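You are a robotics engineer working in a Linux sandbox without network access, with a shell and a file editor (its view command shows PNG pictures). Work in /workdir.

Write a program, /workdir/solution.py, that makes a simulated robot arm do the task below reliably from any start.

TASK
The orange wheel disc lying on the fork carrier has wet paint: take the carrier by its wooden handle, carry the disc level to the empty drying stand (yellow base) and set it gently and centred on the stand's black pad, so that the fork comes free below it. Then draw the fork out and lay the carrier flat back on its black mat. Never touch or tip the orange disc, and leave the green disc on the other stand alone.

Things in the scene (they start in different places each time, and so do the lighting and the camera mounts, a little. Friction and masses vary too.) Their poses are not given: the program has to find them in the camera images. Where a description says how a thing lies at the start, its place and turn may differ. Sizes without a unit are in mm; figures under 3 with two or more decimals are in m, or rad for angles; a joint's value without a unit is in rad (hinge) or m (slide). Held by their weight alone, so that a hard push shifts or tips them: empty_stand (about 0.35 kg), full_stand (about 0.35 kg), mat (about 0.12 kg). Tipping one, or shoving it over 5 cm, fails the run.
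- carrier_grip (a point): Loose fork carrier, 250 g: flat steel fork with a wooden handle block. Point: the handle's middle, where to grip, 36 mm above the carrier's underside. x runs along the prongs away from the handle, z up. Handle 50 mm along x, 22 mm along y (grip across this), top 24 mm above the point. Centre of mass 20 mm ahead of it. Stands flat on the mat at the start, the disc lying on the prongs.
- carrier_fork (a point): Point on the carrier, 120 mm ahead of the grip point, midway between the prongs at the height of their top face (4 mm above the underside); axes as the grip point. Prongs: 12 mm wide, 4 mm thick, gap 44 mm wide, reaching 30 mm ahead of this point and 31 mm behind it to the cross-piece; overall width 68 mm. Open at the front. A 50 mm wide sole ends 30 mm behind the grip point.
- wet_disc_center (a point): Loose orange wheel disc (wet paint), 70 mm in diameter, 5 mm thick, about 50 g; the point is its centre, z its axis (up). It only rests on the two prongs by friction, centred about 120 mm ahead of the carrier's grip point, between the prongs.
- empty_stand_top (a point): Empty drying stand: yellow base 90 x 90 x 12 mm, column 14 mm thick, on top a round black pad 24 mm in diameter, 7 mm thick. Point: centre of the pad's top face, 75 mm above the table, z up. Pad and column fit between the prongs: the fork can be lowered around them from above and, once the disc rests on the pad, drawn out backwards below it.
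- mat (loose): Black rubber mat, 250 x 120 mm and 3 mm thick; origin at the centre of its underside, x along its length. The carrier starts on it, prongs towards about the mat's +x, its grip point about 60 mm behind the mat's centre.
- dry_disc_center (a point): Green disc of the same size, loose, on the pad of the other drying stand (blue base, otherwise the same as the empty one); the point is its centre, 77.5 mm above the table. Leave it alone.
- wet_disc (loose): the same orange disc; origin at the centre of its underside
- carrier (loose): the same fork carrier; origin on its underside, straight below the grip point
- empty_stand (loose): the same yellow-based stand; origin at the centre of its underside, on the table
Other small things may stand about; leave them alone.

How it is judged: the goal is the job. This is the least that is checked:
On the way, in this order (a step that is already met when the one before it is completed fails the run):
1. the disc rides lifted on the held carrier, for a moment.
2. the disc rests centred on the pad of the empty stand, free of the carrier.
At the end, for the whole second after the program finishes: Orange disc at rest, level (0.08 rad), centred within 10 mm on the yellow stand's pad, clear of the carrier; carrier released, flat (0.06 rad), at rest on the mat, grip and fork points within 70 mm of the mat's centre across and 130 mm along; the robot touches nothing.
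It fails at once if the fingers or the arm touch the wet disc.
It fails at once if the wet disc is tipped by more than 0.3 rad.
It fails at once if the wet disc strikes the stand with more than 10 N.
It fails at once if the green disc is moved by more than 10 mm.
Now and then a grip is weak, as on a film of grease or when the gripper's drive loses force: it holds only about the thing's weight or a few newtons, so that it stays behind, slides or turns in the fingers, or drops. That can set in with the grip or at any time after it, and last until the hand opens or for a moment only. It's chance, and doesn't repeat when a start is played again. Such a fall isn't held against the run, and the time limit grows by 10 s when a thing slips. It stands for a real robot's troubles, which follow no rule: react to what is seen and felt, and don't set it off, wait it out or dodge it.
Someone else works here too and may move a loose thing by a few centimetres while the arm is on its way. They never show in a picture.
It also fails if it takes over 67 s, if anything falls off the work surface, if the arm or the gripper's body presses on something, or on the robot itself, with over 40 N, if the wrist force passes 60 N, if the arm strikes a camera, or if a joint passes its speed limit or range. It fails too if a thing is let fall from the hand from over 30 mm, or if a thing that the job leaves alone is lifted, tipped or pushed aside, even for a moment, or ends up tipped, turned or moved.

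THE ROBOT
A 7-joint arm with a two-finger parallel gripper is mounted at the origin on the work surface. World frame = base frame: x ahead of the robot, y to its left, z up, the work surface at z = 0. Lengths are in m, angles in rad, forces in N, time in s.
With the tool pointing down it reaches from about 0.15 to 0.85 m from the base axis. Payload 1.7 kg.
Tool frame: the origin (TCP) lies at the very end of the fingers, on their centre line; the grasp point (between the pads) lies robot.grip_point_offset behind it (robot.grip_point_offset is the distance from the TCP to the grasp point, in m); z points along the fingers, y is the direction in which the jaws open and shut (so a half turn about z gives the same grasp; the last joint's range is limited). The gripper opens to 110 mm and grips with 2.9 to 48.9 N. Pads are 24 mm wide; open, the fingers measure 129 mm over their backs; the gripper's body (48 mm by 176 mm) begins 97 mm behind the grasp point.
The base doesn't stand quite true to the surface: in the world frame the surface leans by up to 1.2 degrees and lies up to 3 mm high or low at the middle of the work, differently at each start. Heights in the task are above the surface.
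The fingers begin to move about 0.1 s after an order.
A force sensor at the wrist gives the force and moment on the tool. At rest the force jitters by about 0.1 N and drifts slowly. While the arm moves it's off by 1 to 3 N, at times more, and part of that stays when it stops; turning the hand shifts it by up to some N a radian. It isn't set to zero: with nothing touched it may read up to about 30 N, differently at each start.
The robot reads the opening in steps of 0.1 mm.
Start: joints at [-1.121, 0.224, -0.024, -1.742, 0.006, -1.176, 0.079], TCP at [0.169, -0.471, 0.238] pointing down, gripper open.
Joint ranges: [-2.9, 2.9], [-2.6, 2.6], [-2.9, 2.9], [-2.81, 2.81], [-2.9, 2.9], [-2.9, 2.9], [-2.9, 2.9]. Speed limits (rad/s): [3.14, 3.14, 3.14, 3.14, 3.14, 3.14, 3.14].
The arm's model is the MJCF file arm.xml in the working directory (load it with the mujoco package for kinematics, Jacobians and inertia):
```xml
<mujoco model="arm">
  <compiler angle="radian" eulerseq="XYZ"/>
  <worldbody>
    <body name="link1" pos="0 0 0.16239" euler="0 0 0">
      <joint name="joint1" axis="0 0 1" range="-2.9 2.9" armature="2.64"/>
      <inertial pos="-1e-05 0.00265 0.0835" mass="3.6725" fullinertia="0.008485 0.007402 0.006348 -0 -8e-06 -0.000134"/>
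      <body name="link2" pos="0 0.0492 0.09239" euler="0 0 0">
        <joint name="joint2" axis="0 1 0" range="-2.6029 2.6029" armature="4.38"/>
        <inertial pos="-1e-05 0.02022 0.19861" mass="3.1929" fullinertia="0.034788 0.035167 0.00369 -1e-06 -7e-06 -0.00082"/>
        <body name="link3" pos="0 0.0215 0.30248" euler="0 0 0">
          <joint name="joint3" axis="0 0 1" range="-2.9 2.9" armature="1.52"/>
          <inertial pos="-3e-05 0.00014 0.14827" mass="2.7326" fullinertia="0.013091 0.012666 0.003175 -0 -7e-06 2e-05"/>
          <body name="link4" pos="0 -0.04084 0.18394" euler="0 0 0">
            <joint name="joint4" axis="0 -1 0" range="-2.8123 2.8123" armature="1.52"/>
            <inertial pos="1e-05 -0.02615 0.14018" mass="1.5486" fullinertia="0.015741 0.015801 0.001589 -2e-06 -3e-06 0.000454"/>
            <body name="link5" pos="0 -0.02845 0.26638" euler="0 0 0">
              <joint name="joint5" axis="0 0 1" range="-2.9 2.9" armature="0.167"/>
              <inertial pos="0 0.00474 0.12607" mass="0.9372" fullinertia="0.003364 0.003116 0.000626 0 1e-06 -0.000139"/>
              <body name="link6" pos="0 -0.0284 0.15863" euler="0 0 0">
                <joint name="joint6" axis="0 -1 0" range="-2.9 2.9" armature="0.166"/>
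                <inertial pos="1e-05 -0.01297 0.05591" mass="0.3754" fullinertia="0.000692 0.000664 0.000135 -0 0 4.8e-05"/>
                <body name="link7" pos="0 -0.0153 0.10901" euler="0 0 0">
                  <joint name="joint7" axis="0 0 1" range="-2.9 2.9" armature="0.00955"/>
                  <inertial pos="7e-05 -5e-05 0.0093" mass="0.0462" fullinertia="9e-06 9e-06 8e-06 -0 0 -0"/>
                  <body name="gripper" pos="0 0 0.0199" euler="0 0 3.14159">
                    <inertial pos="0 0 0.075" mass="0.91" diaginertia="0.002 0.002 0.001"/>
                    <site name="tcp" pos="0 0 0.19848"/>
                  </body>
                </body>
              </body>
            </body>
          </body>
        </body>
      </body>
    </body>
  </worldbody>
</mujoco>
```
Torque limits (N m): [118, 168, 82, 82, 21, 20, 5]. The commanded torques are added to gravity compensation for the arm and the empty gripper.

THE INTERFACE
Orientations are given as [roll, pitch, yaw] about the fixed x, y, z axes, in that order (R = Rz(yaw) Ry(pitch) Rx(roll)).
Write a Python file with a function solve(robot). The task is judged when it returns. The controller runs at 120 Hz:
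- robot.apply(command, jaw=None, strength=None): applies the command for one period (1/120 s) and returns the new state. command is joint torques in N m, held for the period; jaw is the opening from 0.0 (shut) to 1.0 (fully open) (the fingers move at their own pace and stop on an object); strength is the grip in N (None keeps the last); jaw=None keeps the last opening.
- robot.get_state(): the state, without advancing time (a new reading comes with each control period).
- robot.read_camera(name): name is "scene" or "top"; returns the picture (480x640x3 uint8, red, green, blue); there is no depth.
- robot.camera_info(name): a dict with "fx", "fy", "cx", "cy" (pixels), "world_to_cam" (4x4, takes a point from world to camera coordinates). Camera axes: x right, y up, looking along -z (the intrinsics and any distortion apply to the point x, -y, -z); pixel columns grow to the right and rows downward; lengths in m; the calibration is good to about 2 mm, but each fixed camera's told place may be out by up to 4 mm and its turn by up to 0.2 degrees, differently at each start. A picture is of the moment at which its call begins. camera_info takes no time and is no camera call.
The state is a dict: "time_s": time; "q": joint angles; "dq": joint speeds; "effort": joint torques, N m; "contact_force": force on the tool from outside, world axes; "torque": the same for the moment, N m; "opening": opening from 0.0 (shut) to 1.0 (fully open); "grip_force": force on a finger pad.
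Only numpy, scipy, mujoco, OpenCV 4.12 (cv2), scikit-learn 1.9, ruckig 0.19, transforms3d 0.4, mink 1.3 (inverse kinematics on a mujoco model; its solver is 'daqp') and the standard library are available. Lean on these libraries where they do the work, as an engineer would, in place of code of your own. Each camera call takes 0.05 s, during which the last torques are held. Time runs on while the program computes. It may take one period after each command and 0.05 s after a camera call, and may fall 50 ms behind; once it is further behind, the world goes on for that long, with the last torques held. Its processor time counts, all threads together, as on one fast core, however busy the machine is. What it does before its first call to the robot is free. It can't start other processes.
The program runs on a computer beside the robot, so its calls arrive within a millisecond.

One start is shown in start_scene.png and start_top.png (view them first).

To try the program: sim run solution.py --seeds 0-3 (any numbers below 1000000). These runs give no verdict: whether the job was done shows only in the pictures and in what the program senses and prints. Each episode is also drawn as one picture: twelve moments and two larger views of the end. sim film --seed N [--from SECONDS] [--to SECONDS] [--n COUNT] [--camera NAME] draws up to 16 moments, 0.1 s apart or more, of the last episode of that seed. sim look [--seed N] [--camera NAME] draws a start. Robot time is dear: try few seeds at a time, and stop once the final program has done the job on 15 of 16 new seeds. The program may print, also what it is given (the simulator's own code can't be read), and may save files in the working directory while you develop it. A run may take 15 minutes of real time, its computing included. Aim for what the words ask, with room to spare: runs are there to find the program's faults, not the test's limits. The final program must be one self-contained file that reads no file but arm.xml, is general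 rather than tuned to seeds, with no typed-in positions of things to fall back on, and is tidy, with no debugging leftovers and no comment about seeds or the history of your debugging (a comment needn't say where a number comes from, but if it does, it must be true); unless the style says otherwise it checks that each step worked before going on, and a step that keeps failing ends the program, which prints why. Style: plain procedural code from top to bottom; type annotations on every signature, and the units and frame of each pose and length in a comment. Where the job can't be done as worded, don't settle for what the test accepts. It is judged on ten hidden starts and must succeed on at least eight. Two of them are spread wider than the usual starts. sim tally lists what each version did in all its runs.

View /workdir/start_scene.png

View /workdir/start_top.png

```bash
cd /workdir; ls -la; cat arm.xml; sim --help; nproc; python --version
```

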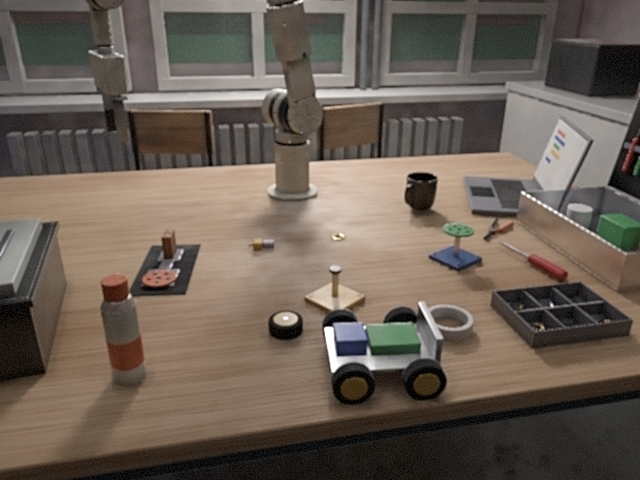

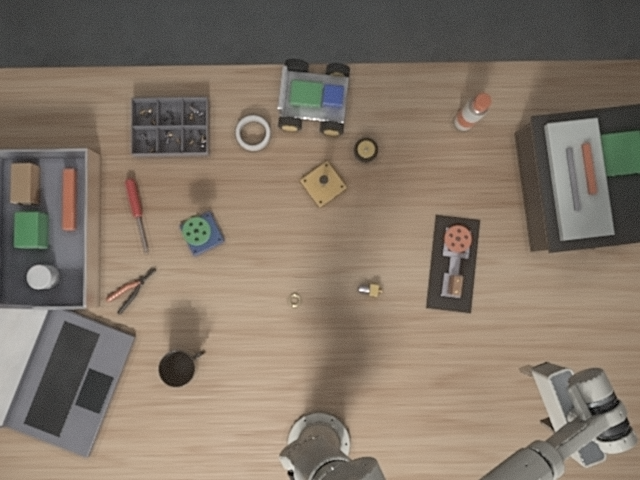

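```text
total 888
drwxr-xr-x  3 agent agent   4096 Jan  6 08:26 .
drwxr-xr-x 23 root  root    4096 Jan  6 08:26 ..
-rw-r--r--  1 agent agent   2395 Jan  1  1970 arm.xml
drwxr-xr-x  2 agent agent   4096 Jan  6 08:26 pics
-rw-r--r--  1 agent agent 451902 Jan  1  1970 start_scene.png
-rw-r--r--  1 agent agent 437428 Jan  1  1970 start_top.png
<mujoco model="arm">
  <compiler angle="radian" eulerseq="XYZ"/>
  <worldbody>
    <body name="link1" pos="0 0 0.16239" euler="0 0 0">
      <joint name="joint1" axis="0 0 1" range="-2.9 2.9" armature="2.64"/>
      <inertial pos="-1e-05 0.00265 0.0835" mass="3.6725" fullinertia="0.008485 0.007402 0.006348 -0 -8e-06 -0.000134"/>
      <body name="link2" pos="0 0.0492 0.09239" euler="0 0 0">
        <joint name="joint2" axis="0 1 0" range="-2.6029 2.6029" armature="4.38"/>
        <inertial pos="-1e-05 0.02022 0.19861" mass="3.1929" fullinertia="0.034788 0.035167 0.00369 -1e-06 -7e-06 -0.00082"/>
        <body name="link3" pos="0 0.0215 0.30248" euler="0 0 0">
          <joint name="joint3" axis="0 0 1" range="-2.9 2.9" armature="1.52"/>
          <inertial pos="-3e-05 0.00014 0.14827" mass="2.7326" fullinertia="0.013091 0.012666 0.003175 -0 -7e-06 2e-05"/>
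          <body name="link4" pos="0 -0.04084 0.18394" euler="0 0 0">
            <joint name="joint4" axis="0 -1 0" range="-2.8123 2.8123" armature="1.52"/>
            <inertial pos="1e-05 -0.02615 0.14018" mass="1.5486" fullinertia="0.015741 0.015801 0.001589 -2e-06 -3e-06 0.000454"/>
            <body name="link5" pos="0 -0.02845 0.26638" euler="0 0 0">
              <joint name="joint5" axis="0 0 1" range="-2.9 2.9" armature="0.167"/>
              <inertial pos="0 0.00474 0.12607" mass="0.9372" fullinertia="0.003364 0.003116 0.000626 0 1e-06 -0.000139"/>
              <body name="link6" pos="0 -0.0284 0.15863" euler="0 0 0">
                <joint name="joint6" axis="0 -1 0" range="-2.9 2.9" armature="0.166"/>
                <inertial pos="1e-05 -0.01297 0.05591" mass="0.3754" fullinertia="0.000692 0.000664 0.000135 -0 0 4.8e-05"/>
                <body name="link7" pos="0 -0.0153 0.10901" euler="0 0 0">
                  <joint name="joint7" axis="0 0 1" range="-2.9 2.9" armature="0.00955"/>
                  <inertial pos="7e-05 -5e-05 0.0093" mass="0.0462" fullinertia="9e-06 9e-06 8e-06 -0 0 -0"/>
                  <body name="gripper" pos="0 0 0.0199" euler="0 0 3.14159">
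                    <inertial pos="0 0 0.075" mass="0.91" diaginertia="0.002 0.002 0.001"/>
                    <site name="tcp" pos="0 0 0.19848"/>
                  </body>
                </body>
              </body>
            </body>
          </body>
        </body>
      </body>
    </body>
  </worldbody>
</mujoco>usage: sim [-h] {run,look,film,tally} ...

positional arguments:
  {run,look,film,tally}

options:
  -h, --help            show this help message and exit
4
Python 3.13.15
```

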